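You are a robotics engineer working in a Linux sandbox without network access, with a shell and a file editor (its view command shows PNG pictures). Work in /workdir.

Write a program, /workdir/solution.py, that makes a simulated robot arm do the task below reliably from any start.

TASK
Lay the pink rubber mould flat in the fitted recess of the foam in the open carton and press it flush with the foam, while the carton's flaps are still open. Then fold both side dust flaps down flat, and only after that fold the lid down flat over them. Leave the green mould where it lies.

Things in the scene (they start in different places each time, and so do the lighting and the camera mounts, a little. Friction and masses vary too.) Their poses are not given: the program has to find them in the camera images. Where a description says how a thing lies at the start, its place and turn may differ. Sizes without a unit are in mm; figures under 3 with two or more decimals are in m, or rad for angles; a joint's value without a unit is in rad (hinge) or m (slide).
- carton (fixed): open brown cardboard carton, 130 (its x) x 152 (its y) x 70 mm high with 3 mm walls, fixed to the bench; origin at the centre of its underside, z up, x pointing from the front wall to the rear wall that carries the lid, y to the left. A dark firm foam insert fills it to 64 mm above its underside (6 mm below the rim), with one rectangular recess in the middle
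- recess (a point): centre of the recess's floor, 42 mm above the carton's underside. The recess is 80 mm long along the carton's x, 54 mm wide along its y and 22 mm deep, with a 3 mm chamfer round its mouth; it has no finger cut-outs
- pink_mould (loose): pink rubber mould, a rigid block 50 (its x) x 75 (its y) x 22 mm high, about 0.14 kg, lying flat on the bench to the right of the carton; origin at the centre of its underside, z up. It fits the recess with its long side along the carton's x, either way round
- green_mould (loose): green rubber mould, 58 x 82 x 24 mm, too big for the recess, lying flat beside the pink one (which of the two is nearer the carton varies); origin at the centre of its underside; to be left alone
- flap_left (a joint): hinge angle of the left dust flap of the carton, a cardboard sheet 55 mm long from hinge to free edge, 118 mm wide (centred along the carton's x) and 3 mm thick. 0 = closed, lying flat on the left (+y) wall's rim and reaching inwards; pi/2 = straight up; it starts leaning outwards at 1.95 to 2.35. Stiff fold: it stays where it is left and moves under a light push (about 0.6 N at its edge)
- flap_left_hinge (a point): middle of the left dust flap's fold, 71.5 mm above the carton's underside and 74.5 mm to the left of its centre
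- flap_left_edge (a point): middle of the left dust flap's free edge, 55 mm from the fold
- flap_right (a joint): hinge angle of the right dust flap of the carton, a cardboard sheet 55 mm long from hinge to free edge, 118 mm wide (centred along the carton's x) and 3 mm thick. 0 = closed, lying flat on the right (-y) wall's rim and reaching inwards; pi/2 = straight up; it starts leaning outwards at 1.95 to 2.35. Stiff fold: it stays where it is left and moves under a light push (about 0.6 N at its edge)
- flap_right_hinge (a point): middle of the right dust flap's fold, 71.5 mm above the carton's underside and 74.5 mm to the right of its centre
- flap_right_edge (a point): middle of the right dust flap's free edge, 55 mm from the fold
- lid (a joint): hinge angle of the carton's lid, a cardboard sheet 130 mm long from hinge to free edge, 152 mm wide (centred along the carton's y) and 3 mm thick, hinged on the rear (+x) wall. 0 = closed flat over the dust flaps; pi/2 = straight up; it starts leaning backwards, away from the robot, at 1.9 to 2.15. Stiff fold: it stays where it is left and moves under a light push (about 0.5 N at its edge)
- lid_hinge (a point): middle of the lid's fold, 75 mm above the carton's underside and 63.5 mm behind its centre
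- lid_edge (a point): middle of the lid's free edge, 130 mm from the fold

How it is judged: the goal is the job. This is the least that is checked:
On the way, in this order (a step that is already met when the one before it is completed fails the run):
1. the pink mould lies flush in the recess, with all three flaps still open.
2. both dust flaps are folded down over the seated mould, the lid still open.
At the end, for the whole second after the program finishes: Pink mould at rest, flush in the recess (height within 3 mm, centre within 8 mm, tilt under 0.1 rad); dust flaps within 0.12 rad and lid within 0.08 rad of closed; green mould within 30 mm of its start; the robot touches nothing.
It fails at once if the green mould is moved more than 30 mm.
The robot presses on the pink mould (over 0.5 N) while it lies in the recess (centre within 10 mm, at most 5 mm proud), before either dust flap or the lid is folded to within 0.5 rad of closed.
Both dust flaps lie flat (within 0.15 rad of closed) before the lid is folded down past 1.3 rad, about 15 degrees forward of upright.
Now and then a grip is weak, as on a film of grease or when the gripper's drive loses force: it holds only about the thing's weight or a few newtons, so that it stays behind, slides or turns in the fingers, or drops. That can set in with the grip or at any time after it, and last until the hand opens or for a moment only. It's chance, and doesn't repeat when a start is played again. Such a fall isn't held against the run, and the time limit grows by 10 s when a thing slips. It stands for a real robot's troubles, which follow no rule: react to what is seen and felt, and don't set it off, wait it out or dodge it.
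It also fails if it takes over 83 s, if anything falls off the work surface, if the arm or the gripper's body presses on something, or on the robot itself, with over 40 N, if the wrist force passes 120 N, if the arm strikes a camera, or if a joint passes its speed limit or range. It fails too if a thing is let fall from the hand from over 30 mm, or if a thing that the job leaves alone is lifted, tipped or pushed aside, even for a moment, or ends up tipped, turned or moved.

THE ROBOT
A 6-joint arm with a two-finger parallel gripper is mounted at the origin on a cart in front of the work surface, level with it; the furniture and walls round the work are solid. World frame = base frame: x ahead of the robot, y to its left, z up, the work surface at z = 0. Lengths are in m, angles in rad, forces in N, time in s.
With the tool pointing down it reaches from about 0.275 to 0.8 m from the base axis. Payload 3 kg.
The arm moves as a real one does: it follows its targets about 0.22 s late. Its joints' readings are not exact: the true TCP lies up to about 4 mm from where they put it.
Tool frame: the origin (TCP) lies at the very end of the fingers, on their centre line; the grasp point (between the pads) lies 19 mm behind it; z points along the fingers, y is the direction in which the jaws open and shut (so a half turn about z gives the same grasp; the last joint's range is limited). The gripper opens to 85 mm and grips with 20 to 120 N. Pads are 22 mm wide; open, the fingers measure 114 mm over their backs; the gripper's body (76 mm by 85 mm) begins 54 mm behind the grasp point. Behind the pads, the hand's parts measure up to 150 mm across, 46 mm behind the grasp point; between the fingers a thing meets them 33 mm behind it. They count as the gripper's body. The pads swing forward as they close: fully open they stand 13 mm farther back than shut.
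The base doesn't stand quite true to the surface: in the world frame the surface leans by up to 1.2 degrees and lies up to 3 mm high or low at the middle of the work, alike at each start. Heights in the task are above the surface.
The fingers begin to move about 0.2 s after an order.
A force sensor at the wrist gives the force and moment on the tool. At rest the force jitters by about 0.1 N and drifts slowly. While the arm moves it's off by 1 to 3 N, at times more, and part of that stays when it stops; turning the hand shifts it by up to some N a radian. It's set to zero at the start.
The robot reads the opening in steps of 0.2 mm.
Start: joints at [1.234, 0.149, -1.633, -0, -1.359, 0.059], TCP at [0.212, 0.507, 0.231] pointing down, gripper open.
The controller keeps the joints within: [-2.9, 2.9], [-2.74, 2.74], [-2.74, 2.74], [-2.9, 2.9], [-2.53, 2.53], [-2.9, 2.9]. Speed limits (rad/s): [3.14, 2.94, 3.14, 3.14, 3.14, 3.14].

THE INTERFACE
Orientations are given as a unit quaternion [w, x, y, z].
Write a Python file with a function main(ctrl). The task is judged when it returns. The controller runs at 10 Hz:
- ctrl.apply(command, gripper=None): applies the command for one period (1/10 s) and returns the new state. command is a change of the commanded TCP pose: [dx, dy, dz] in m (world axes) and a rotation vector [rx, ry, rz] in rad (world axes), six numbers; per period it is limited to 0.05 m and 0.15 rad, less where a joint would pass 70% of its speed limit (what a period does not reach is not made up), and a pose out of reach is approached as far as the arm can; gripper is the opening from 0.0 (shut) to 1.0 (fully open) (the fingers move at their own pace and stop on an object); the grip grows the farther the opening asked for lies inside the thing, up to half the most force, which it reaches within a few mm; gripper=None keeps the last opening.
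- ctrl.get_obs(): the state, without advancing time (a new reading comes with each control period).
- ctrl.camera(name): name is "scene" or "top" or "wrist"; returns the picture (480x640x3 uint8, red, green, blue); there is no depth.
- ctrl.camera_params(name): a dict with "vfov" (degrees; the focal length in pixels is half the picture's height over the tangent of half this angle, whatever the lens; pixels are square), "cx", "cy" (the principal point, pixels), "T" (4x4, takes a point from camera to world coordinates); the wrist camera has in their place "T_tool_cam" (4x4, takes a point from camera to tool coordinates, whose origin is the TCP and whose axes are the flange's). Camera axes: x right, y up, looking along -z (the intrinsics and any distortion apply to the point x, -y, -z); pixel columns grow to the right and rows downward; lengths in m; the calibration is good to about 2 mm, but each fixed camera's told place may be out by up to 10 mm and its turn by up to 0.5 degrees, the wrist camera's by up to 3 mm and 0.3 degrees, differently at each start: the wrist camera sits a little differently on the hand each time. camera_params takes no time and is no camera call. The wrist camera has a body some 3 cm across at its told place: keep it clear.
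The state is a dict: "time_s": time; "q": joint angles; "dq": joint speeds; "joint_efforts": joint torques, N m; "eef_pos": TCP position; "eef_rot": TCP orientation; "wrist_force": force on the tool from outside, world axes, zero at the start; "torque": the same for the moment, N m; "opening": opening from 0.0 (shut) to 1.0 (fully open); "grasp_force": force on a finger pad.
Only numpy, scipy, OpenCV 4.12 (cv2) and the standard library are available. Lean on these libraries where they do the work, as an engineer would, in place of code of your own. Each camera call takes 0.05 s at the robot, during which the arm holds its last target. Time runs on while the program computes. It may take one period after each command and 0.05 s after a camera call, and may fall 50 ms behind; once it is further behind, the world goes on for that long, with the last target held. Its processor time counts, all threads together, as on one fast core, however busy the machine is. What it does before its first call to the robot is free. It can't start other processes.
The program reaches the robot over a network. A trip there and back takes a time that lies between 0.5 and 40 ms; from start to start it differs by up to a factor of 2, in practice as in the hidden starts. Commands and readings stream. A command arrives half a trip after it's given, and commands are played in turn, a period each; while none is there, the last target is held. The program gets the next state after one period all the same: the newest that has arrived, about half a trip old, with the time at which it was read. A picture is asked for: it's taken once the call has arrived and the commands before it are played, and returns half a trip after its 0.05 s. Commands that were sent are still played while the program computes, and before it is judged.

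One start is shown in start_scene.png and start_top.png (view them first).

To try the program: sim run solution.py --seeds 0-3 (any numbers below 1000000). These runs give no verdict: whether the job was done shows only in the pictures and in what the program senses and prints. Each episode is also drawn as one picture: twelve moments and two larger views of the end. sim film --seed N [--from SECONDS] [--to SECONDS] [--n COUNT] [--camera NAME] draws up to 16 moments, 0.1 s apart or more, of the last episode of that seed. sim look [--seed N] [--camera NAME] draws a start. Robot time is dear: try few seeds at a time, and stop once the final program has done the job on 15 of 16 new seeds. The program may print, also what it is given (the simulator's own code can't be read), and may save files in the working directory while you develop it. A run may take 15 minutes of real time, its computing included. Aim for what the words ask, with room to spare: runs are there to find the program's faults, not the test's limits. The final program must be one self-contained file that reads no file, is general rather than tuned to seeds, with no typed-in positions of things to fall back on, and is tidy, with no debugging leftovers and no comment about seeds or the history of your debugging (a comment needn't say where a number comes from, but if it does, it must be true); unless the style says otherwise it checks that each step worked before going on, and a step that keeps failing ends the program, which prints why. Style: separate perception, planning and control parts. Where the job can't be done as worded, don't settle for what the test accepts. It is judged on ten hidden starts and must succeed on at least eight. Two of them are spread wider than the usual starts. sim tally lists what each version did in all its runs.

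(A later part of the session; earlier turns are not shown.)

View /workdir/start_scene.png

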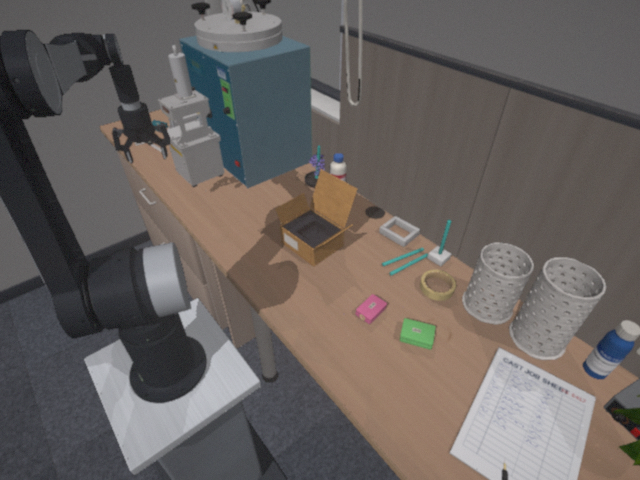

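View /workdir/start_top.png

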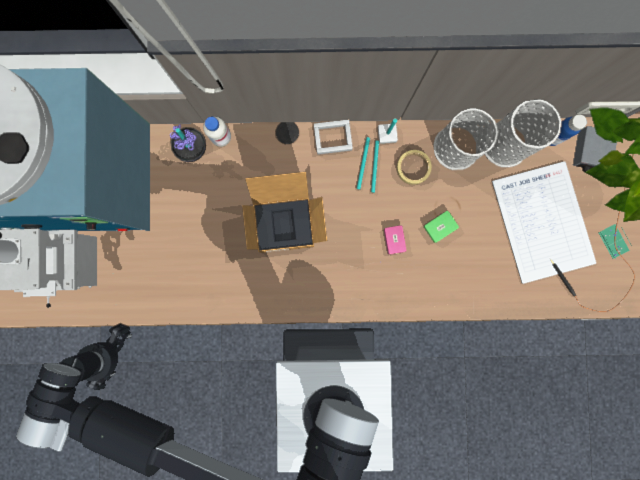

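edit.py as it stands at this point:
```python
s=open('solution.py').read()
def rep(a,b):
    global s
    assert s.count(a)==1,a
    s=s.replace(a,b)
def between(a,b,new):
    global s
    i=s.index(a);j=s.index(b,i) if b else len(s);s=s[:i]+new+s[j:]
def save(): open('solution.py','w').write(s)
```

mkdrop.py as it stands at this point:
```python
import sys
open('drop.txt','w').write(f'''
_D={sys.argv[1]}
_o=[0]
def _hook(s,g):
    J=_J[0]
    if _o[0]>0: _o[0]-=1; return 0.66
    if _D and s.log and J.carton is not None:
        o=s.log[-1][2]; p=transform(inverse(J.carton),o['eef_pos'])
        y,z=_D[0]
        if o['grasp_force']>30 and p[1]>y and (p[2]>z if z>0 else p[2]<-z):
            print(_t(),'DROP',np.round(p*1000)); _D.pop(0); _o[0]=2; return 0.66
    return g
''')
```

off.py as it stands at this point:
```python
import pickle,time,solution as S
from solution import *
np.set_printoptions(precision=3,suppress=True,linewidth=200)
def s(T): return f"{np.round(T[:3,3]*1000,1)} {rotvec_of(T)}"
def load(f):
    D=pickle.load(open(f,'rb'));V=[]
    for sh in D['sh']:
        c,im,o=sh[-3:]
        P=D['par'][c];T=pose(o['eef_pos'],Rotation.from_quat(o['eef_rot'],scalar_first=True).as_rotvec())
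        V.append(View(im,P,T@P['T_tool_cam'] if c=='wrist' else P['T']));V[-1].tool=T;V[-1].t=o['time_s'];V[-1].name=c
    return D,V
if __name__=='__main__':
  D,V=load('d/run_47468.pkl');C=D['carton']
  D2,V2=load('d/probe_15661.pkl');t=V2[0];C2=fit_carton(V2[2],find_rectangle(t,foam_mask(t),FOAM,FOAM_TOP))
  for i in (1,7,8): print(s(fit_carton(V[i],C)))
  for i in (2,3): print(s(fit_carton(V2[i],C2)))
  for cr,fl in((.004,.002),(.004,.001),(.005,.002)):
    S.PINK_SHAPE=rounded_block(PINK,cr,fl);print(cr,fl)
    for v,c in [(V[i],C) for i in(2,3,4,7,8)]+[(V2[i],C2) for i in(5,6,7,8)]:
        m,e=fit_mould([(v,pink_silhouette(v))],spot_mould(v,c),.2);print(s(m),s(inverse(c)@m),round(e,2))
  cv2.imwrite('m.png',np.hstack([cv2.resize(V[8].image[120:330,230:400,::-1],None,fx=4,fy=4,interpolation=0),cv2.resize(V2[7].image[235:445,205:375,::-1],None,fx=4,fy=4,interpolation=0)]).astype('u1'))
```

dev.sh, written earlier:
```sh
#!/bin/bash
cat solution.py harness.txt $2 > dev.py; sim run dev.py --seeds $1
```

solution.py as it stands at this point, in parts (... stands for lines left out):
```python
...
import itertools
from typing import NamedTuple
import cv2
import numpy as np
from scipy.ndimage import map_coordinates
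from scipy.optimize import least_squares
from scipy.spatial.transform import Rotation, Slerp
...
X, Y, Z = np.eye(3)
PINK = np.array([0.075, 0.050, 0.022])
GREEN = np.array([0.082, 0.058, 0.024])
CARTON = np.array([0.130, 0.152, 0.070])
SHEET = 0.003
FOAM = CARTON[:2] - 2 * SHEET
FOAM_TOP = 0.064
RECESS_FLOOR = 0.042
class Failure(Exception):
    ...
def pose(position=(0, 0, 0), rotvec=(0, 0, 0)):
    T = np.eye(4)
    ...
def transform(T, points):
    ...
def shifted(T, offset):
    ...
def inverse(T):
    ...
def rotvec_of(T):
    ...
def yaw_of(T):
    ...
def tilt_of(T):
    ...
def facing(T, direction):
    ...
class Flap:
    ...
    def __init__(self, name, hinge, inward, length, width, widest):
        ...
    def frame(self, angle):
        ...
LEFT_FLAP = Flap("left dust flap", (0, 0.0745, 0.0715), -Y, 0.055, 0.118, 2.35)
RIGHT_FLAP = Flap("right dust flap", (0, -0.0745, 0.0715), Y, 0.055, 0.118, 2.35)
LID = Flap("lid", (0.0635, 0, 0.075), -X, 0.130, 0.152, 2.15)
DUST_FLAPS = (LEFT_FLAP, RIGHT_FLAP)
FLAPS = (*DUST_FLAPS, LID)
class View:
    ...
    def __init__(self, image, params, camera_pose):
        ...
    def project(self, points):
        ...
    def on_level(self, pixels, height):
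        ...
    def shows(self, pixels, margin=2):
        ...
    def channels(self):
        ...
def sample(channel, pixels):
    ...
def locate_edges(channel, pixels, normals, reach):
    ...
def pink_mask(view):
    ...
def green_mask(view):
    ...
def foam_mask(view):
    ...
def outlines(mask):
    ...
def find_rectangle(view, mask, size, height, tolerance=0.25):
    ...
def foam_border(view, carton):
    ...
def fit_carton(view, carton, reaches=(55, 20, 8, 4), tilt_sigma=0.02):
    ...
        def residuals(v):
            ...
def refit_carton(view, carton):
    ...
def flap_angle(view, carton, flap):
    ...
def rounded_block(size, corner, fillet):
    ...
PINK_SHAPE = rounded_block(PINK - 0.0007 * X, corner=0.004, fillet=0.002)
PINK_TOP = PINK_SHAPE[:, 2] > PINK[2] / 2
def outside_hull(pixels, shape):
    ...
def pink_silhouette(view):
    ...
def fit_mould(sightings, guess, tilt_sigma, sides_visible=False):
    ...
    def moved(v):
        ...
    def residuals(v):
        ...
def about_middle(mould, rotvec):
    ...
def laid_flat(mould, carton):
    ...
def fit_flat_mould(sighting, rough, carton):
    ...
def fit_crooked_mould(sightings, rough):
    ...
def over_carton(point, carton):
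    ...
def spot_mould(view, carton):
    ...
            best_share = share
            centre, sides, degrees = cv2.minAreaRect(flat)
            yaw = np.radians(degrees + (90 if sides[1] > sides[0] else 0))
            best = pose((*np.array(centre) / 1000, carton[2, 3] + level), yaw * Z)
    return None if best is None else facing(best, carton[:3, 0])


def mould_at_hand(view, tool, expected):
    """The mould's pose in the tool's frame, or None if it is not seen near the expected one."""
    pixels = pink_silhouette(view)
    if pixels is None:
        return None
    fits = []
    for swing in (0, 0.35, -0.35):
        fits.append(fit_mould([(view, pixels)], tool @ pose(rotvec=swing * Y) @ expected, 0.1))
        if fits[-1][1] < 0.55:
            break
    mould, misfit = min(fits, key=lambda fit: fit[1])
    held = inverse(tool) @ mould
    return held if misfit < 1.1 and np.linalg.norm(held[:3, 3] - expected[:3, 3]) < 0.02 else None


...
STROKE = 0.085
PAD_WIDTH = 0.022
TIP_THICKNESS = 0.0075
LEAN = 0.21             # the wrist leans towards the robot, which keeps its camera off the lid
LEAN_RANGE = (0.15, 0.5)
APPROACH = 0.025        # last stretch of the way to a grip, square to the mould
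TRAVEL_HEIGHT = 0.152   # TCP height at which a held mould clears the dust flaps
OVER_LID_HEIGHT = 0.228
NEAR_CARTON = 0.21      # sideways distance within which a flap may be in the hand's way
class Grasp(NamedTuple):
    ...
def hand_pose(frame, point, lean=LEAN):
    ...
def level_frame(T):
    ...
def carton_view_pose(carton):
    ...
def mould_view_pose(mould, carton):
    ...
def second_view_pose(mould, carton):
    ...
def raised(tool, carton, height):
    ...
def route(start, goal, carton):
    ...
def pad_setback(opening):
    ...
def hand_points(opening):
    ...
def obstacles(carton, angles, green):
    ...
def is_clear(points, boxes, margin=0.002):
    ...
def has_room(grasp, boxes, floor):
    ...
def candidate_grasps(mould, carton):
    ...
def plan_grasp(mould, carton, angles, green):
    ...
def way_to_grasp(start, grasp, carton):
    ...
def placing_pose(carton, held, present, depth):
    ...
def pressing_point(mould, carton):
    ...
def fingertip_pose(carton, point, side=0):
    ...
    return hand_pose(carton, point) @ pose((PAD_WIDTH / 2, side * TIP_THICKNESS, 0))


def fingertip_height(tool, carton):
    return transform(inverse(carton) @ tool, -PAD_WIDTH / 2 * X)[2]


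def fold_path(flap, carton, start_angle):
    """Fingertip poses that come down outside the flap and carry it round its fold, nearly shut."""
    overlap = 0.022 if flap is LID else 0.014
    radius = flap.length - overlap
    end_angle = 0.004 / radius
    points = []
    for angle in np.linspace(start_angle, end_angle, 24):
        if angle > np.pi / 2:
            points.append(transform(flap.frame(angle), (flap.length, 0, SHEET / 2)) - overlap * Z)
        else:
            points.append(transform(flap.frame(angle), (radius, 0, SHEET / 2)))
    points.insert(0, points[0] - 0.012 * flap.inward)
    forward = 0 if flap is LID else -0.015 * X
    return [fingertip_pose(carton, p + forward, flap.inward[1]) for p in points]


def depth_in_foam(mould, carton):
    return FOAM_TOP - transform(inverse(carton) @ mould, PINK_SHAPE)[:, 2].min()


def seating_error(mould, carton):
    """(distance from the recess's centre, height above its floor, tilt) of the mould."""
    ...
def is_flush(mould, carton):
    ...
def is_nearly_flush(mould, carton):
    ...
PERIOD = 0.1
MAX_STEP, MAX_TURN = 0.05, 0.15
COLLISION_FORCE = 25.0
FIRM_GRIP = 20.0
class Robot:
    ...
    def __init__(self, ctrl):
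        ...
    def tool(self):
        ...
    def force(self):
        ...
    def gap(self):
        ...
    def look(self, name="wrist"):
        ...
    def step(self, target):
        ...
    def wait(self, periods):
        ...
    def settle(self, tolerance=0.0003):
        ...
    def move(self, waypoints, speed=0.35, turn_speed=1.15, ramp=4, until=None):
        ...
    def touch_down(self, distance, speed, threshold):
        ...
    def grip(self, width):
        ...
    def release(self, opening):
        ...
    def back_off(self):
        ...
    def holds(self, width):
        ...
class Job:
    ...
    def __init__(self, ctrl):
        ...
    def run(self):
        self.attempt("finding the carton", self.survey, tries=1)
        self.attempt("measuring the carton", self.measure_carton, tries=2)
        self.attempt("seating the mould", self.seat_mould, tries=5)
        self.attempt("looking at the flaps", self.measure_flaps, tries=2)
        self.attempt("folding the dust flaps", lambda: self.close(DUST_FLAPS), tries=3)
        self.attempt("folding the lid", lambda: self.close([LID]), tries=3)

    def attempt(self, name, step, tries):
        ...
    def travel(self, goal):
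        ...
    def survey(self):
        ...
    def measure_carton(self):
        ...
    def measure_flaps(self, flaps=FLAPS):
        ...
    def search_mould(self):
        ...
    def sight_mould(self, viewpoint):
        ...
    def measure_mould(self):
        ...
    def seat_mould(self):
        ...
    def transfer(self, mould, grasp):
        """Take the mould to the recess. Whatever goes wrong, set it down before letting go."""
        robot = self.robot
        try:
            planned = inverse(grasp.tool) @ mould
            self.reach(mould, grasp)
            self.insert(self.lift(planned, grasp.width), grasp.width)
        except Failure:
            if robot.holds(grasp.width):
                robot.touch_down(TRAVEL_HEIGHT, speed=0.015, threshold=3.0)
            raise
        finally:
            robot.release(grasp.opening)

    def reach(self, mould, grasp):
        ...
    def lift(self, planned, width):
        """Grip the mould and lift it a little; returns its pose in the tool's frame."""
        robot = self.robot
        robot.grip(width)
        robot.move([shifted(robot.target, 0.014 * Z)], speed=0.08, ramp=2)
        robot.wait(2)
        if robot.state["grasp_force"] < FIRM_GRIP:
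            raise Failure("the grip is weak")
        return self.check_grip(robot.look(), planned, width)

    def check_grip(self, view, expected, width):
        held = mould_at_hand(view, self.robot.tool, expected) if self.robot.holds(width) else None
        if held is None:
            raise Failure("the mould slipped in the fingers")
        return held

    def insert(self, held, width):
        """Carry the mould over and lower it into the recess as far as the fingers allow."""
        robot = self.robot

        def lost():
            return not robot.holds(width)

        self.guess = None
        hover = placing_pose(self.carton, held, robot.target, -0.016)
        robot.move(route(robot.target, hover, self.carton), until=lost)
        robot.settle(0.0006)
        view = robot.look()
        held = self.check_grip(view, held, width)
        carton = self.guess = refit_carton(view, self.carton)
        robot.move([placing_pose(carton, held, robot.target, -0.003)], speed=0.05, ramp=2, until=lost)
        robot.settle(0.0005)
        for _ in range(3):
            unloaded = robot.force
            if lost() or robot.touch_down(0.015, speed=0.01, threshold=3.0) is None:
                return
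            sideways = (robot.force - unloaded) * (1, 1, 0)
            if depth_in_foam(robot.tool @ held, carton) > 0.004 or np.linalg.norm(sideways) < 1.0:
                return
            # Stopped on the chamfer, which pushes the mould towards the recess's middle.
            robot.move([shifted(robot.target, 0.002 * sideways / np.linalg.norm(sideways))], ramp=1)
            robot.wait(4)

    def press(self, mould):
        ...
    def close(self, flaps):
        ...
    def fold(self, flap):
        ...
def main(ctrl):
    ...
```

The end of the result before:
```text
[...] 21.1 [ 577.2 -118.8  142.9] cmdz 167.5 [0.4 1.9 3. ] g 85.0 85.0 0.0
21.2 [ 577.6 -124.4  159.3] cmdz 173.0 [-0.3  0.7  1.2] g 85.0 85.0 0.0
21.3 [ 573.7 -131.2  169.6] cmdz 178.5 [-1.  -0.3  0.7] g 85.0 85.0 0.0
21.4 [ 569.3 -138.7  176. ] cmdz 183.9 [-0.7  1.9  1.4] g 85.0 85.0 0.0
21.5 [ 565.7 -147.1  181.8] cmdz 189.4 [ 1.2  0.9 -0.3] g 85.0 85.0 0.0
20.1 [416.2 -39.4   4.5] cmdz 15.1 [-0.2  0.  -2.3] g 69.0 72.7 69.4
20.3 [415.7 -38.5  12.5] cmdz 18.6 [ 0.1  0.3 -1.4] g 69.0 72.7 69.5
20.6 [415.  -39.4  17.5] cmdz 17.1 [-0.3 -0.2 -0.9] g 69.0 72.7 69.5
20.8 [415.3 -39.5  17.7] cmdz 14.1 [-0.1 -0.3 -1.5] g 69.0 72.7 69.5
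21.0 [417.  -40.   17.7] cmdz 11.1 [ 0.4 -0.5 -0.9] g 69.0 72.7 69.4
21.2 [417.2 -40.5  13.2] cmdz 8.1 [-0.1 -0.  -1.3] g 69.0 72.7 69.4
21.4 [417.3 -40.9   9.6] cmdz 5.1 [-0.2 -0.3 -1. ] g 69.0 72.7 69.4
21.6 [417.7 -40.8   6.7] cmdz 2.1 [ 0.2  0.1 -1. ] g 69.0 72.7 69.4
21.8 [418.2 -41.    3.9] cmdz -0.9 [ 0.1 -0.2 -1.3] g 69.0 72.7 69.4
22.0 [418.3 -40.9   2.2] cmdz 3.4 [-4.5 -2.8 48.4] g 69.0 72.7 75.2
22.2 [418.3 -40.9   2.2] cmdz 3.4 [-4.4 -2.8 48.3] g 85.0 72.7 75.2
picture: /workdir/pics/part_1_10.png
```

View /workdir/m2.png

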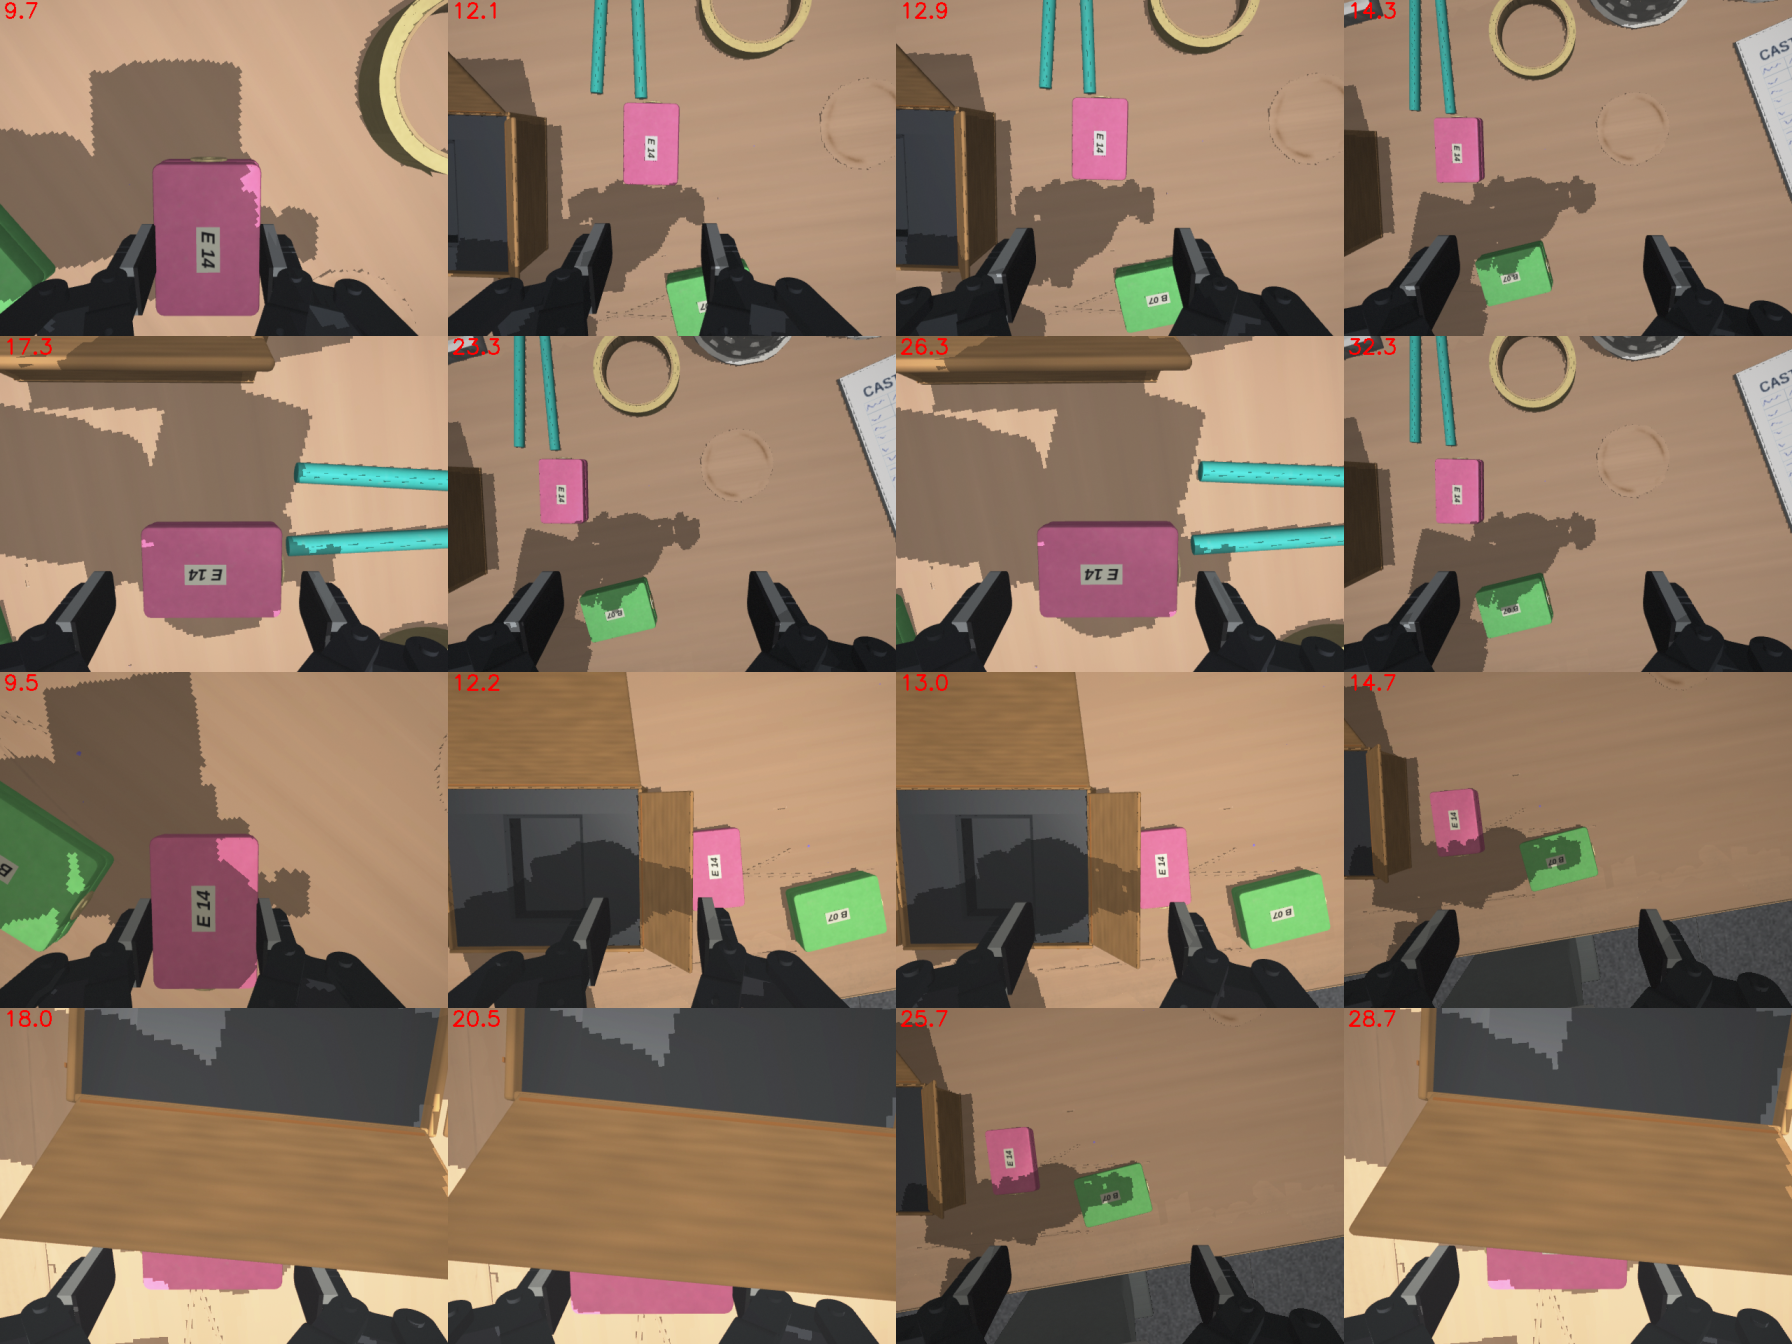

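```bash
cd /workdir; python3 - <<'E'
from edit import *
rep("def mould_at_hand(view, tool, expected):","def mould_at_hand(view, tool, expected, max_misfit=0.7):")
rep("    return held if misfit < 1.1 and np.linalg.norm(held[:3, 3] - expected[:3, 3]) < 0.02 else None",
"    near = np.linalg.norm(held[:3, 3] - expected[:3, 3]) < 0.02\n    return held if near and misfit < max_misfit else None")
between('''        if robot.state["grasp_force"]''',"    def insert(",'''        if not robot.holds(width) or robot.state["grasp_force"] < FIRM_GRIP:
            raise Failure("the grip did not hold")
        # A flap may hide the mould here; it is measured again over the recess.
        view = robot.look()
        seen = mould_at_hand(view, robot.tool, planned)
        return planned if seen is None else seen

''')
rep('''        held = self.check_grip(view, held, width)
''','''        held = None if lost() else mould_at_hand(view, robot.tool, held, max_misfit=1.1)
        if held is None:
            raise Failure("the mould slipped on the way")
''')
rep("robot.touch_down(TRAVEL_HEIGHT, speed=0.015, threshold=3.0)","robot.touch_down(TRAVEL_HEIGHT, speed=0.007, threshold=3.0)")
rep("self.seat_mould, tries=5","self.seat_mould, tries=6")
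save()
E
python3 mkdrop.py "[(-.255,.13)]"; ./dev.sh 10 drop.txt | grep -v "refit\|fit_carton"; python3 mkdrop.py "[(-.225,.13)]"; ./dev.sh 6 drop.txt | grep -v "refit\|fit_carton"
```

```text
seed 10: ran (56.1 s, 0.84 s of it while the program computed)
  peaks (forces smoothed over 0.04 s; joint_speed as a share of its limit): {'wrist_N': 16.53, 'joint_speed': 0.62}
  printed:
      2.5 flap_angle 2.2800
      2.5 flap_angle 2.3200
      2.5 flap_angle 2.1600
      5.3 fit_flat_mould [[  12.3 -343.8   -3.5] [-0.    -0.     0.856]]
      5.3 plan_grasp [[ 406.  -243.7    7.7] [-2.88  -1.028 -0.271]] 0.0500 0.0660
      6.8 mould_at_hand [[-7.4 -0.2 32. ] [-3.119  0.    -0.318]]
      9.2 mould_at_hand [[-2.8 -2.3  8.9] [-3.121 -0.001 -0.317]]
     10.6 DROP [   4. -242.  155.]
    seating the mould: the mould slipped on the way
     14.3 fit_flat_mould [[ -12.7 -136.3   -3. ] [ 0.    -0.     0.077]]
     14.3 plan_grasp [[415.2 -39.9   0.8] [-2.207 -2.009 -0.204]] 0.0750 0.0850
     17.5 mould_at_hand None
     20.0 mould_at_hand None
     22.4 mould_at_hand [[-1.5 -2.2 -0.8] [2.152 2.119 0.138]]
     24.8 depth_in_foam 0.0055
     28.1 fit_flat_mould [[ 1.9 -1.7 41.2] [ 0.    -0.     0.008]]
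     33.1 fit_flat_mould [[ 1.5 -2.  41.3] [ 0.    -0.     0.002]]
     33.1 fingertip_height 0.0645
     34.4 flap_angle 2.2800
     34.4 flap_angle 2.2800
     34.4 flap_angle 2.1800
     39.6 fingertip_height 0.0731
     45.1 fingertip_height 0.0725
     46.6 flap_angle 0.0000
     46.6 flap_angle 0.0000
     53.2 fingertip_height 0.0761
     54.7 flap_angle 0.0000
    Done: the mould is seated and the carton is shut.
    tag 15967 t  54.7 qmin [-0.66 -0.46 -2.28 -0.18 -1.36 -1.82] qmax [ 1.23  0.25 -1.62  0.26 -0.81  0.86] Fmax 16.6 at 31.3833
seed 10 drawn, picture: /workdir/pics/film_24_10.png
1 run
seed 6: ran (55.23 s, 0.56 s of it while the program computed)
  peaks (forces smoothed over 0.04 s; joint_speed as a share of its limit): {'wrist_N': 31.12, 'joint_speed': 0.27}
  printed:
      2.4 flap_angle 2.3800
      2.4 flap_angle 2.3000
      2.4 flap_angle 2.1200
      5.1 fit_flat_mould [[  80.6 -424.9   -0.6] [-0.    -0.    -0.581]]
      5.1 plan_grasp [[ 538.4 -280.9    8.9] [ 2.906 -0.96   0.275]] 0.0500 0.0660
      6.4 mould_at_hand [[-7.9  0.4 32.5] [3.124 0.    0.327]]
      8.9 mould_at_hand [[-2.2  0.6  8.9] [-3.122  0.001 -0.33 ]]
     10.3 DROP [  15. -217.  160.]
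    seating the mould: the mould slipped on the way
     13.5 fit_flat_mould [[ -1.2 -30.4  62.8] [0.    0.    0.058]]
     13.5 plan_grasp [[480.9 117.9  74.7] [-3.124 -0.001 -0.298]] 0.0500 0.0660
     15.0 mould_at_hand [[-8.2  0.2 32.7] [-3.123 -0.001 -0.332]]
     17.5 mould_at_hand [[-2.7  0.7  8.7] [ 3.121 -0.003  0.33 ]]
     19.0 mould_at_hand [[-2.6  0.7  8.7] [ 3.121 -0.003  0.328]]
     23.7 fit_flat_mould [[-0.5  1.6 40.6] [ 0.     0.    -0.002]]
     29.2 fit_flat_mould [[-0.8  1.1 40.6] [ 0.    -0.    -0.003]]
     29.2 fingertip_height 0.0603
     30.5 flap_angle 2.3800
     30.5 flap_angle 2.4800
     30.5 flap_angle 2.1400
     36.0 fingertip_height 0.0726
    folding the dust flaps: the hand ran into something
     44.2 fingertip_height 0.0727
     45.8 flap_angle 0.0000
     45.8 flap_angle 0.0000
     52.2 fingertip_height 0.0761
     53.8 flap_angle 0.0000
    Done: the mould is seated and the carton is shut.
    tag 46693 t  53.8 qmin [-0.4  -0.22 -2.17 -0.16 -1.36  0.06] qmax [ 1.23  0.4  -1.5   0.   -0.72  0.8 ] Fmax 27.7 at 38.4917
seed 6 drawn, picture: /workdir/pics/film_25_6.png
1 run
```

```bash
cd /workdir; cat > trace.py <<'E'
from off import *
import sys
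D,V=load(f'd/run_{sys.argv[1]}.pkl');C=D['carton'];a,b=map(float,sys.argv[2:4])
for c,g,o in D['log']:
    if a<=o['time_s']<=b: print(round(o['time_s'],1),np.round(transform(inverse(C),o['eef_pos'])*1000,1),np.round(o['wrist_force'],1),round(o['opening']*85))
E
python3 trace.py 46693 36.8 42; python3 - <<'E'
from off import *
import glob
for f in sorted(glob.glob('d/run_*.pkl')):
    D,V=load(f);C=D['carton'];r=[0,0,0]
    for c,g,o in D['log']:
        p=transform(inverse(C),o['eef_pos'])
        if o['opening']<.02 and p[2]>.083:
            k=0 if p[1]>.06 else 1 if p[1]<-.06 else 2 if p[0]>.04 else None
            if k is not None: r[k]=max(r[k],np.linalg.norm(o['wrist_force']))
    print(f,np.round(r,1))
E
```

```text
36.9 [ -0.3 -53.2 153.6] [-0.3  0.  -0.5] 0
37.0 [ -0.3 -80.6 154. ] [ 1.3 -0.   0.3] 0
37.1 [  -0.4 -103.8  154.3] [-1.  -2.4  0.8] 0
37.2 [  -0.7 -121.1  154.4] [ 0.2 -0.4 -0.1] 0
37.3 [  -1.7 -131.6  153.3] [ 1.  -1.7  0.9] 0
37.4 [  -4.3 -136.6  149.2] [ 0.  -0.2 -0.4] 0
37.5 [  -3.7 -138.1  144.5] [ 0.1 -1.   1.2] 0
37.6 [  -3.7 -138.6  135.1] [0.4 0.7 0.3] 0
37.7 [  -4.3 -139.   123.5] [ 0.  -0.2  0.5] 0
37.8 [  -4.4 -139.1  112.3] [ 0.7 -0.9  0.3] 0
37.9 [  -4.5 -139.1  102.2] [ 0.3 -0.9 -0.4] 0
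38.0 [  -4.6 -139.1   94.5] [ 0.2 -0.3  0.2] 0
38.1 [  -4.6 -139.1   89.9] [-0.  -0.4  0.2] 0
38.2 [  -4.3 -138.9   88.1] [-0.1 -0.8 -0. ] 0
38.3 [  -4.3 -136.    87.6] [ 0.4 -0.9  0.2] 0
38.4 [  -4.5 -130.8   87.8] [ 0.4 -1.1  0.5] 0
38.5 [  -5.2 -126.8   89.1] [  1.7 -21.4  17.4] 0
38.6 [  -4.9 -121.3   93.9] [3.3 0.4 2.2] 0
38.7 [  -5.5 -118.8   94.5] [ 0.3 -0.7  1. ] 0
38.8 [  -3.9 -121.4   94. ] [0.1 0.1 0.3] 0
38.9 [  -3.6 -125.3   91.9] [ 0.6 -0.4 -0.2] 0
39.0 [  -4.  -128.    90.7] [ 0.1  0.1 -0.1] 0
39.1 [  -4.  -129.3   90.5] [-0.1 -0.   0. ] 0
39.2 [  -5.5 -130.2   90.6] [ 0.6 -0.1  0.3] 0
39.3 [  -9.5 -131.3   97. ] [-0.7  0.1 -1.1] 0
39.4 [  -7.8 -131.   113.3] [-0.8  0.5  0.3] 0
39.5 [  -6.7 -131.5  128.9] [0.5 0.3 1.4] 0
39.6 [  -6.2 -133.8  139.6] [0.3 0.  0.5] 0
39.7 [  -5.7 -136.8  144.2] [-0.1 -0.4  0.3] 0
39.8 [  -5.6 -138.6  144.4] [ 0.1 -0.2 -0.2] 0
39.9 [  -3.7 -139.   144.3] [0.2 0.5 0.9] 0
40.0 [  -1.5 -138.8  137.4] [ 1.6 -0.8  0.1] 0
40.1 [  -3.2 -139.   124.8] [0.2 0.1 0.4] 0
40.2 [  -4.1 -139.1  112.7] [-0.4 -0.5  1.6] 0
40.3 [  -4.3 -139.   102.4] [-0.6 -0.9  1.2] 0
40.4 [  -4.5 -139.    94.6] [-0.2 -0.7 -0.7] 0
40.5 [  -4.6 -138.9   90. ] [ 0.4 -0.8  0.4] 0
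40.6 [  -4.3 -138.9   88.2] [ 0.1 -0.6  0.2] 0
40.7 [  -4.1 -136.5   87.7] [ 0.1 -1.4  0.6] 0
40.8 [  -4.4 -131.    87.8] [ 0.3 -0.9 -0.1] 0
40.9 [  -6.9 -124.8   87.9] [ 0.8 -0.4  0.3] 0
41.0 [  -7.7 -117.9   92.4] [ 0.5 -1.6  0.4] 0
41.1 [  -5.7 -110.    99.8] [ 0.4 -1.1 -0.9] 0
41.2 [  -4.6 -101.6  105.5] [ 0.6 -0.4 -0.1] 0
41.3 [ -4.2 -93.  108.9] [ 0.4 -0.6 -0.9] 0
41.4 [ -3.7 -84.2 111.7] [ 0.3 -1.1 -0.3] 0
41.5 [ -3.2 -75.3 113.2] [ 0.2 -1.5 -1.1] 0
41.6 [ -4.5 -67.5 110.3] [ 0.6 -0.9  1.2] 0
41.7 [ -4.8 -59.9 104.9] [ 0.4 -0.6  1.6] 0
41.8 [ -4.3 -53.1  98.8] [-0.  -1.1  2.6] 0
41.9 [ -3.4 -47.6  92.9] [-0.6 -0.8  0.3] 0
42.0 [ -2.  -43.7  87.9] [-0.7 -1.7 -0. ] 0
d/run_11425.pkl [2.  2.2 1.9]
d/run_15967.pkl [ 1.8 15.7  2.3]
d/run_20019.pkl [2.4 1.7 2.4]
d/run_23592.pkl [0 0 0]
d/run_30623.pkl [2.3 1.8 2.4]
d/run_32039.pkl [2.2 7.7 1.7]
d/run_44899.pkl [0 0 0]
d/run_46693.pkl [ 2.  27.7  2.3]
d/run_47468.pkl [1.3 3.6 2.6]
d/run_49479.pkl [1.7 2.2 2.8]
d/run_72902.pkl [2.  2.1 2.2]
d/run_73080.pkl [1.9 1.9 2.3]
d/run_84617.pkl [2.2 4.7 2.4]
d/run_85923.pkl [0 0 0]
d/run_87223.pkl [ 2.1 22.1  2. ]
d/run_97153.pkl [0 0 0]
```

```bash
cd /workdir; python3 - <<'E'
from edit import *
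between("def fold_path(","def depth_in_foam",'''def fold_path(flap, carton, open_angle):
    """Fingertip poses that carry a flap round its fold, from just outside it to nearly shut.

    Up to the vertical the finger's side pushes on the free edge, and climbs a little faster than
    the edge does, or friction would wedge the flap. From there its tip pushes on the outer face.
    """
    overlap = 0.022 if flap is LID else 0.013
    radius = flap.length - overlap
    run_up, gap = 0.016, 0.004
    points = []
    for angle in np.linspace(open_angle + run_up / flap.length, gap / radius, 28):
        if angle > np.pi / 2:
            edge = transform(flap.frame(angle), (flap.length, 0, SHEET / 2))
            points.append(edge - (overlap + 0.008 * (angle - np.pi / 2)) * Z)
        else:
            points.append(transform(flap.frame(angle), (radius, 0, SHEET / 2)))
    points[0] = points[0] - gap * flap.inward
    away_from_lid = 0 if flap is LID else -0.015 * X
    return [fingertip_pose(carton, p + away_from_lid, flap.inward[1]) for p in points]


''')
save()
E
cat > flapF.py <<'E'
from off import *
import sys
for t in sys.argv[1:]:
    D,V=load(f'd/run_{t}.pkl');C=D['carton'];r=[0,0,0]
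    for c,g,o in D['log']:
        p=transform(inverse(C),o['eef_pos'])
        if o['opening']<.02 and p[2]>.078:
            k=0 if p[1]>.06 else 1 if p[1]<-.06 else 2 if p[0]>.04 else None
            if k is not None: r[k]=max(r[k],np.linalg.norm(o['wrist_force']))
    print(t,np.round(r,1))
E
./dev.sh 6 drop.txt | grep -v "refit\|fit_carton\|mould_at"; ./dev.sh 9 | grep -v "refit\|fit_carton\|mould_at"; python3 flapF.py 46693 87223
```

```text
seed 6: ran (53.83 s, 0.67 s of it while the program computed)
  peaks (forces smoothed over 0.04 s; joint_speed as a share of its limit): {'wrist_N': 24.85, 'joint_speed': 0.27}
  printed:
      2.4 flap_angle 2.3800
      2.4 flap_angle 2.3000
      2.4 flap_angle 2.1200
      5.1 fit_flat_mould [[  80.6 -424.9   -0.6] [-0.    -0.    -0.581]]
      5.1 plan_grasp [[ 538.4 -280.9    8.9] [ 2.906 -0.96   0.275]] 0.0500 0.0660
     10.4 DROP [  15. -217.  160.]
    seating the mould: the mould slipped on the way
     13.5 fit_flat_mould [[ -1.2 -31.8  62.8] [0.    0.    0.065]]
     13.5 plan_grasp [[480.7 116.5  74.8] [-3.123 -0.011 -0.298]] 0.0500 0.0600
     23.8 fit_flat_mould [[-0.6  1.6 40.5] [ 0.    -0.    -0.002]]
     29.2 fit_flat_mould [[-0.9  1.1 40.5] [-0.     0.    -0.003]]
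     29.2 fingertip_height 0.0604
     30.6 flap_angle 2.3800
     30.6 flap_angle 2.4800
     30.6 flap_angle 2.1400
     36.4 fingertip_height 0.0726
     42.6 fingertip_height 0.0727
     44.2 flap_angle 0.0000
     44.2 flap_angle 0.0000
     50.8 fingertip_height 0.0761
     52.5 flap_angle 0.0000
    Done: the mould is seated and the carton is shut.
    tag 46693 t  52.5 qmin [-0.4  -0.22 -2.19 -0.16 -1.36  0.06] qmax [ 1.23  0.4  -1.49  0.   -0.72  0.81] Fmax 24.8 at 16.8833
seed 6 drawn, picture: /workdir/pics/film_26_6.png
1 run
seed 9: ran (47.26 s, 0.62 s of it while the program computed)
  peaks (forces smoothed over 0.04 s; joint_speed as a share of its limit): {'wrist_N': 22.14, 'joint_speed': 0.41}
  printed:
      2.4 flap_angle 2.3200
      2.4 flap_angle 2.3800
      2.4 flap_angle 2.1200
      5.5 fit_flat_mould [[   9.9 -245.2   -2.5] [-0.    -0.    -1.239]]
      5.5 plan_grasp [[558.6 -62.7   7.5] [ 2.572 -1.568  0.254]] 0.0500 0.0660
     15.7 depth_in_foam 0.0111
     17.9 fit_flat_mould [[-1.3  0.2 40.5] [-0.     0.     0.003]]
     23.3 fit_flat_mould [[-1.9 -0.  40.5] [-0.    -0.     0.002]]
     23.3 fingertip_height 0.0618
     24.6 flap_angle 2.3200
     24.6 flap_angle 2.3800
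     24.6 flap_angle 2.1000
     30.4 fingertip_height 0.0727
     36.1 fingertip_height 0.0726
     37.7 flap_angle 0.0000
     37.7 flap_angle 0.0000
     44.3 fingertip_height 0.0762
     45.9 flap_angle 0.0000
    Done: the mould is seated and the carton is shut.
    tag 87223 t  45.9 qmin [ 0.04 -0.12 -2.08 -0.27 -1.36 -0.02] qmax [ 1.23  0.46 -1.36  0.01 -0.79  1.33] Fmax 22.4 at 8.8833
seed 9 drawn, picture: /workdir/pics/film_27_9.png
1 run
46693 [2.2 2.1 1.9]
87223 [1.6 2.3 1.9]
```

```bash
cd /workdir; python3 -m pyflakes solution.py 2>&1 | head -3; md5sum solution.py; sim run solution.py --seeds 1001-1008
```

```text
96ccbbd72a75ba8ad9d83b6f400dfa7a  solution.py
seed 1001: ran (46.23 s, 0.57 s of it while the program computed)
  peaks (forces smoothed over 0.04 s; joint_speed as a share of its limit): {'wrist_N': 21.07, 'joint_speed': 0.36}
  printed:
    Done: the mould is seated and the carton is shut.
seed 1002: ran (47.82 s, 0.62 s of it while the program computed)
  peaks (forces smoothed over 0.04 s; joint_speed as a share of its limit): {'wrist_N': 24.1, 'joint_speed': 0.58}
  printed:
    Done: the mould is seated and the carton is shut.
seed 1003: ran (46.05 s, 0.53 s of it while the program computed)
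  peaks (forces smoothed over 0.04 s; joint_speed as a share of its limit): {'wrist_N': 24.99, 'joint_speed': 0.33}
  printed:
    Done: the mould is seated and the carton is shut.
seed 1004: ran (47.54 s, 0.53 s of it while the program computed)
  peaks (forces smoothed over 0.04 s; joint_speed as a share of its limit): {'wrist_N': 18.07, 'joint_speed': 0.54}
  printed:
    Done: the mould is seated and the carton is shut.
seed 1005: ran (46.68 s, 0.78 s of it while the program computed)
  peaks (forces smoothed over 0.04 s; joint_speed as a share of its limit): {'wrist_N': 22.97, 'joint_speed': 0.52}
  printed:
    Done: the mould is seated and the carton is shut.
seed 1006: ran (47.09 s, 0.67 s of it while the program computed)
  peaks (forces smoothed over 0.04 s; joint_speed as a share of its limit): {'wrist_N': 24.8, 'joint_speed': 0.39}
  printed:
    Done: the mould is seated and the carton is shut.
seed 1007: ran (46.11 s, 0.8 s of it while the program computed)
  peaks (forces smoothed over 0.04 s; joint_speed as a share of its limit): {'wrist_N': 19.05, 'joint_speed': 0.29}
  printed:
    Done: the mould is seated and the carton is shut.
seed 1008: ran (52.82 s, 0.66 s of it while the program computed)
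  peaks (forces smoothed over 0.04 s; joint_speed as a share of its limit): {'wrist_N': 22.23, 'joint_speed': 0.3}
  printed:
    seating the mould: the grip did not hold
    Done: the mould is seated and the carton is shut.
seed 1001 drawn, picture: /workdir/pics/film_35_1001.png
seed 1002 drawn, picture: /workdir/pics/film_35_1002.png
seed 1003 drawn, picture: /workdir/pics/film_35_1003.png
seed 1004 drawn, picture: /workdir/pics/film_35_1004.png
seed 1005 drawn, picture: /workdir/pics/film_35_1005.png
seed 1006 drawn, picture: /workdir/pics/film_35_1006.png
seed 1007 drawn, picture: /workdir/pics/film_35_1007.png
seed 1008 drawn, picture: /workdir/pics/film_35_1008.png
8 run
```

```bash
cd /workdir; sim run solution.py --seeds 1009-1016
```

View /workdir/pics/film_35_1008.png

```text
seed 1009: ran (45.4 s, 0.68 s of it while the program computed)
  peaks (forces smoothed over 0.04 s; joint_speed as a share of its limit): {'wrist_N': 15.49, 'joint_speed': 0.28}
  printed:
    Done: the mould is seated and the carton is shut.
seed 1010: ran (45.53 s, 0.62 s of it while the program computed)
  peaks (forces smoothed over 0.04 s; joint_speed as a share of its limit): {'wrist_N': 20.63, 'joint_speed': 0.66}
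  printed:
    Done: the mould is seated and the carton is shut.
seed 1011: ran (45.18 s, 0.49 s of it while the program computed)
  peaks (forces smoothed over 0.04 s; joint_speed as a share of its limit): {'wrist_N': 15.7, 'joint_speed': 0.29}
  printed:
    Done: the mould is seated and the carton is shut.
seed 1012: ran (47.16 s, 0.72 s of it while the program computed)
  peaks (forces smoothed over 0.04 s; joint_speed as a share of its limit): {'wrist_N': 22.41, 'joint_speed': 0.59}
  printed:
    Done: the mould is seated and the carton is shut.
seed 1013: ran (46.34 s, 0.43 s of it while the program computed)
  peaks (forces smoothed over 0.04 s; joint_speed as a share of its limit): {'wrist_N': 21.99, 'joint_speed': 0.32}
  printed:
    Done: the mould is seated and the carton is shut.
seed 1014: ran (45.39 s, 0.56 s of it while the program computed)
  peaks (forces smoothed over 0.04 s; joint_speed as a share of its limit): {'wrist_N': 20.66, 'joint_speed': 0.58}
  printed:
    Done: the mould is seated and the carton is shut.
seed 1015: ran (49.08 s, 0.72 s of it while the program computed)
  peaks (forces smoothed over 0.04 s; joint_speed as a share of its limit): {'wrist_N': 23.94, 'joint_speed': 0.61}
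  printed:
    seating the mould: the mould slipped on the way
    Done: the mould is seated and the carton is shut.
seed 1016: ran (64.66 s, 2.46 s of it while the program computed)
  peaks (forces smoothed over 0.04 s; joint_speed as a share of its limit): {'wrist_N': 24.33, 'joint_speed': 0.41}
  printed:
    seating the mould: the mould did not go into the recess
    seating the mould: the grip did not hold
    seating the mould: the grip did not hold
    seating the mould: the grip did not hold
    seating the mould: the grip did not hold
    seating the mould: the grip did not hold
    Stopped: gave up seating the mould, as the grip did not hold
seed 1009 drawn, picture: /workdir/pics/film_43_1009.png
seed 1010 drawn, picture: /workdir/pics/film_43_1010.png
seed 1011 drawn, picture: /workdir/pics/film_43_1011.png
seed 1012 drawn, picture: /workdir/pics/film_43_1012.png
seed 1013 drawn, picture: /workdir/pics/film_43_1013.png
seed 1014 drawn, picture: /workdir/pics/film_43_1014.png
seed 1015 drawn, picture: /workdir/pics/film_43_1015.png
seed 1016 drawn, picture: /workdir/pics/film_43_1016.png
8 run
```

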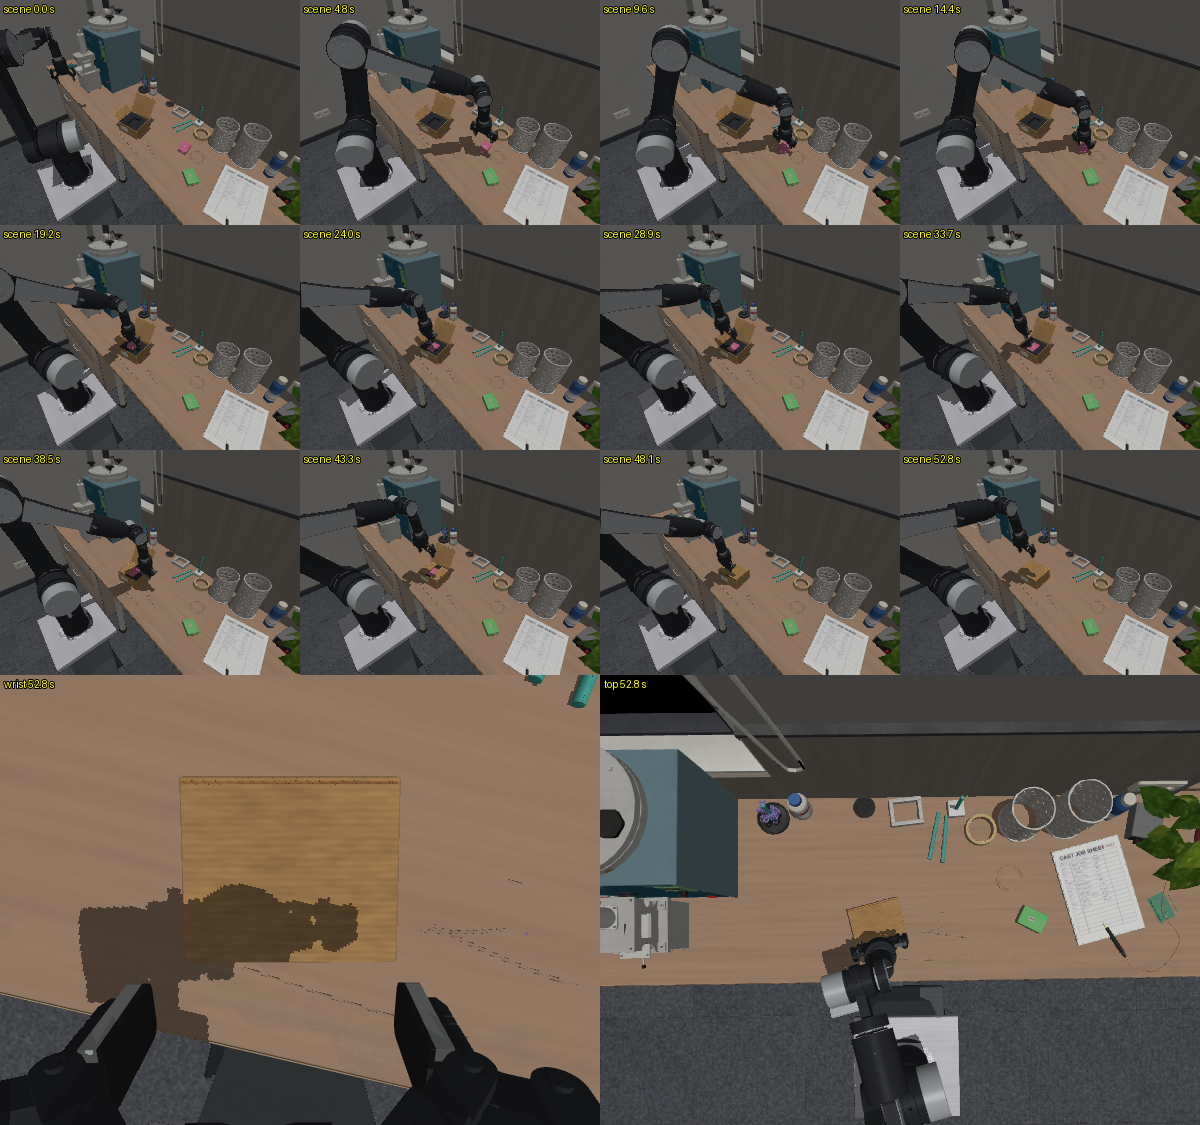

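```bash
cd /workdir; sim film --seed 1016 --from 12 --to 27 --n 16 --camera wrist; sim film --seed 1015 --from 9 --to 24 --n 16 --camera wrist
```

```text
picture: /workdir/pics/part_2_1016.png
picture: /workdir/pics/part_3_1015.png
```

View /workdir/pics/part_2_1016.png

View /workdir/pics/part_3_1015.png

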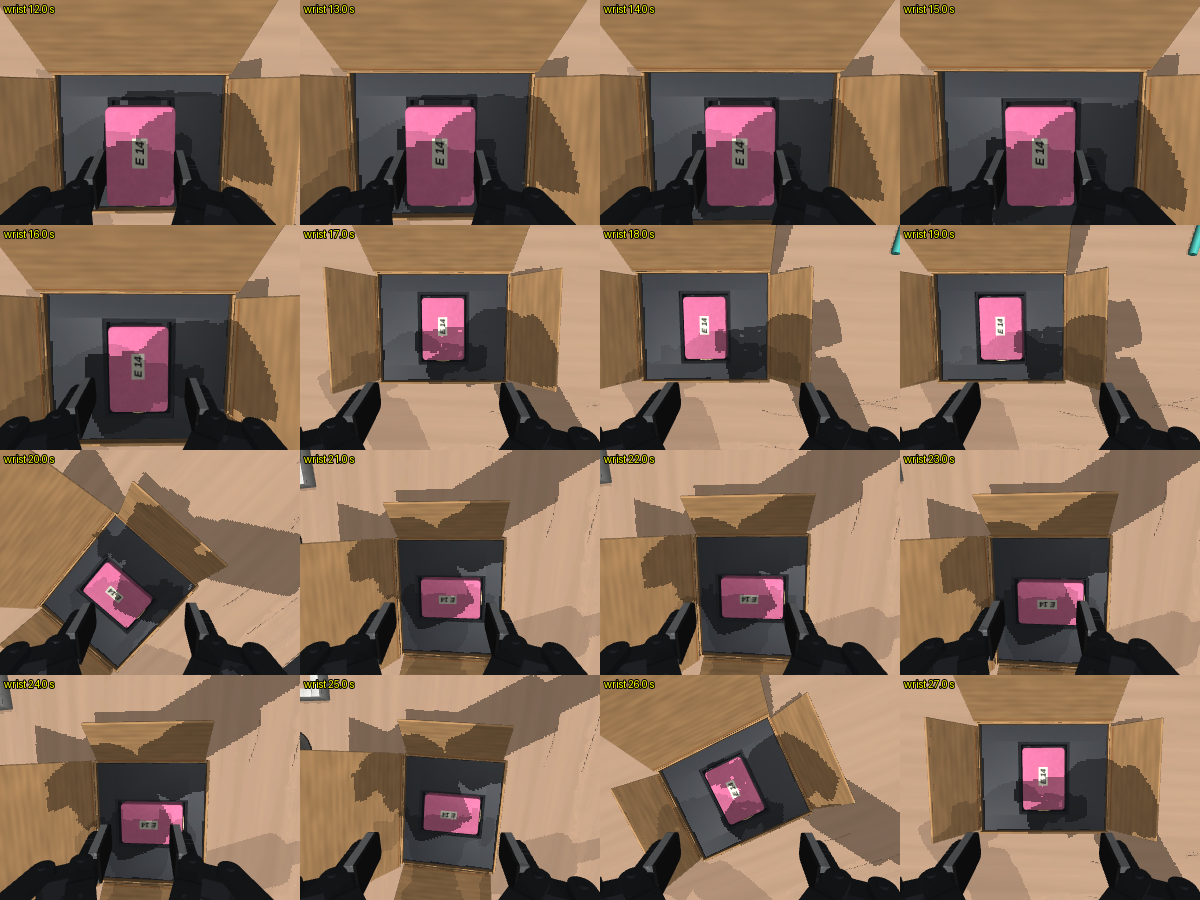

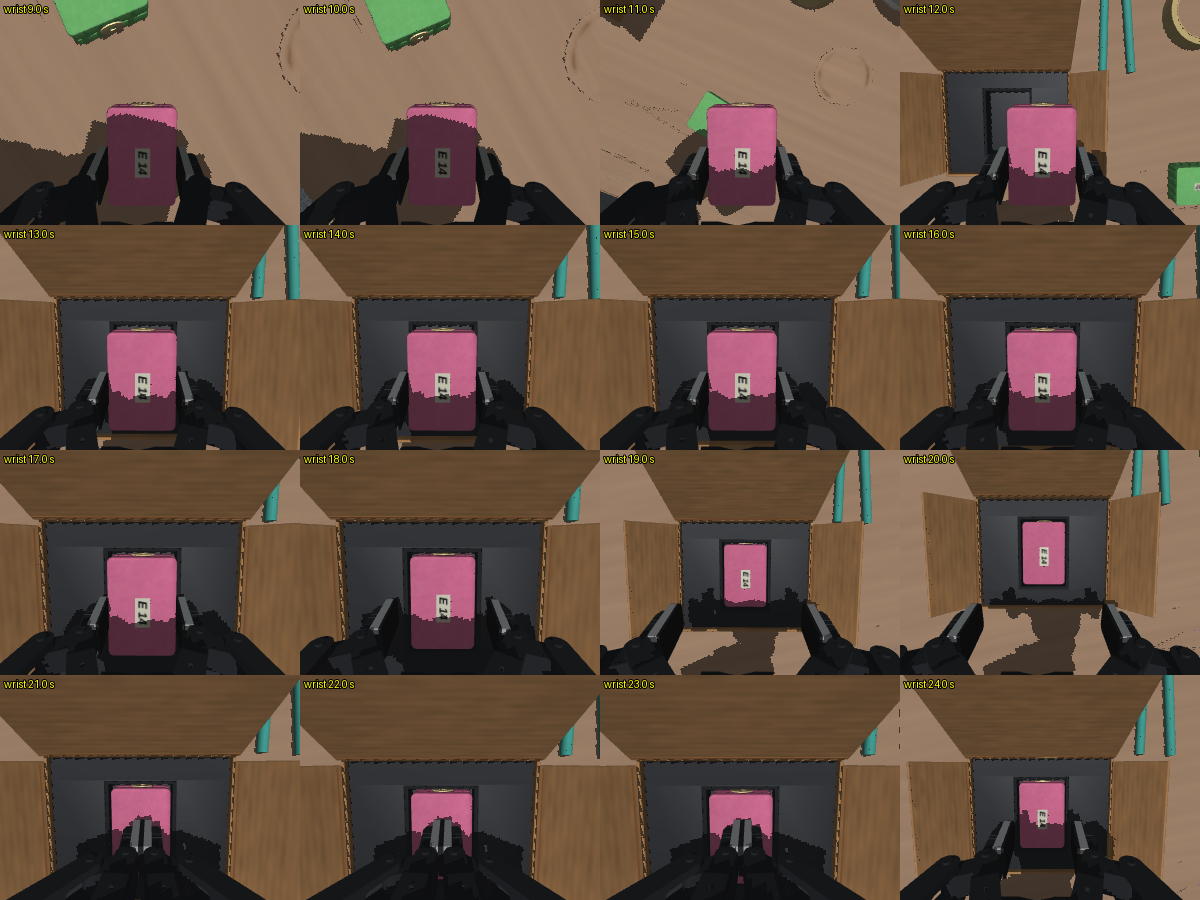

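```bash
cd /workdir; cat > short.txt <<'E'
Job.close=lambda s,f:None
_a=Job.attempt
Job.attempt=lambda s,n,st,tries:_a(s,n,st,1)
E
./dev.sh 1015,1016 short.txt | grep -v "flap_angle"
```

```text
seed 1015: ran (11.45 s, 0.12 s of it while the program computed)
  peaks (forces smoothed over 0.04 s; joint_speed as a share of its limit): {'wrist_N': 23.91, 'joint_speed': 0.61}
  printed:
      2.6 fit_carton [[586.5  62.5  -0.1] [-0.003  0.019 -0.203]]
      5.7 fit_flat_mould [[-106.6 -412.5   -1.7] [ 0.   -0.    1.23]]
      5.7 plan_grasp [[ 399.4 -319.5    9.8] [-2.631 -1.482 -0.252]] 0.0500 0.0660
      7.0 mould_at_hand [[-6.3  0.1 31.8] [-3.123  0.005 -0.33 ]]
    seating the mould: the grip did not hold
    Stopped: gave up seating the mould, as the grip did not hold
    tag 55830 t  10.1 qmin [-0.79 -0.15 -2.05 -0.11 -1.36 -1.91] qmax [ 1.23  0.36 -1.63  0.23 -0.99  0.5 ] Fmax 23.4 at 8.825
seed 1016: ran (19.91 s, 0.53 s of it while the program computed)
  peaks (forces smoothed over 0.04 s; joint_speed as a share of its limit): {'wrist_N': 24.32, 'joint_speed': 0.26}
  printed:
      2.5 fit_carton [[514.5 175.9   2.5] [-0.006  0.018  0.039]]
      5.4 fit_flat_mould [[   3.5 -479.5   -4.6] [-0.    -0.    -0.161]]
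      5.4 plan_grasp [[ 537.5 -303.2    8.5] [ 3.101 -0.187  0.299]] 0.0500 0.0660
      6.9 mould_at_hand [[-9.5 -0.8 33.1] [-3.114 -0.    -0.316]]
      9.3 mould_at_hand [[-2.5  0.2  9. ] [-3.115 -0.007 -0.32 ]]
     12.4 mould_at_hand [[-2.2  0.2  8.7] [-3.118 -0.004 -0.33 ]]
     12.4 fit_carton [[514.7 176.3   2.6] [-0.006  0.018  0.04 ]]
     12.4 refit_carton [[514.7 176.3   2.6] [-0.006  0.018  0.04 ]]
     17.2 fit_flat_mould None
     18.3 fit_crooked_mould [[  4.2   2.8 121.6] [-0.006  0.015 -1.567]]
    seating the mould: the mould did not go into the recess
    Stopped: gave up seating the mould, as the mould did not go into the recess
    tag 43073 t  18.3 qmin [-0.52 -0.15 -2.05 -0.12 -1.36 -0.47] qmax [ 1.23  0.43 -1.63  0.11 -0.75  0.49] Fmax 23.7 at 8.6667
seed 1015 drawn, picture: /workdir/pics/film_45_1015.png
seed 1016 drawn, picture: /workdir/pics/film_45_1016.png
2 run
```

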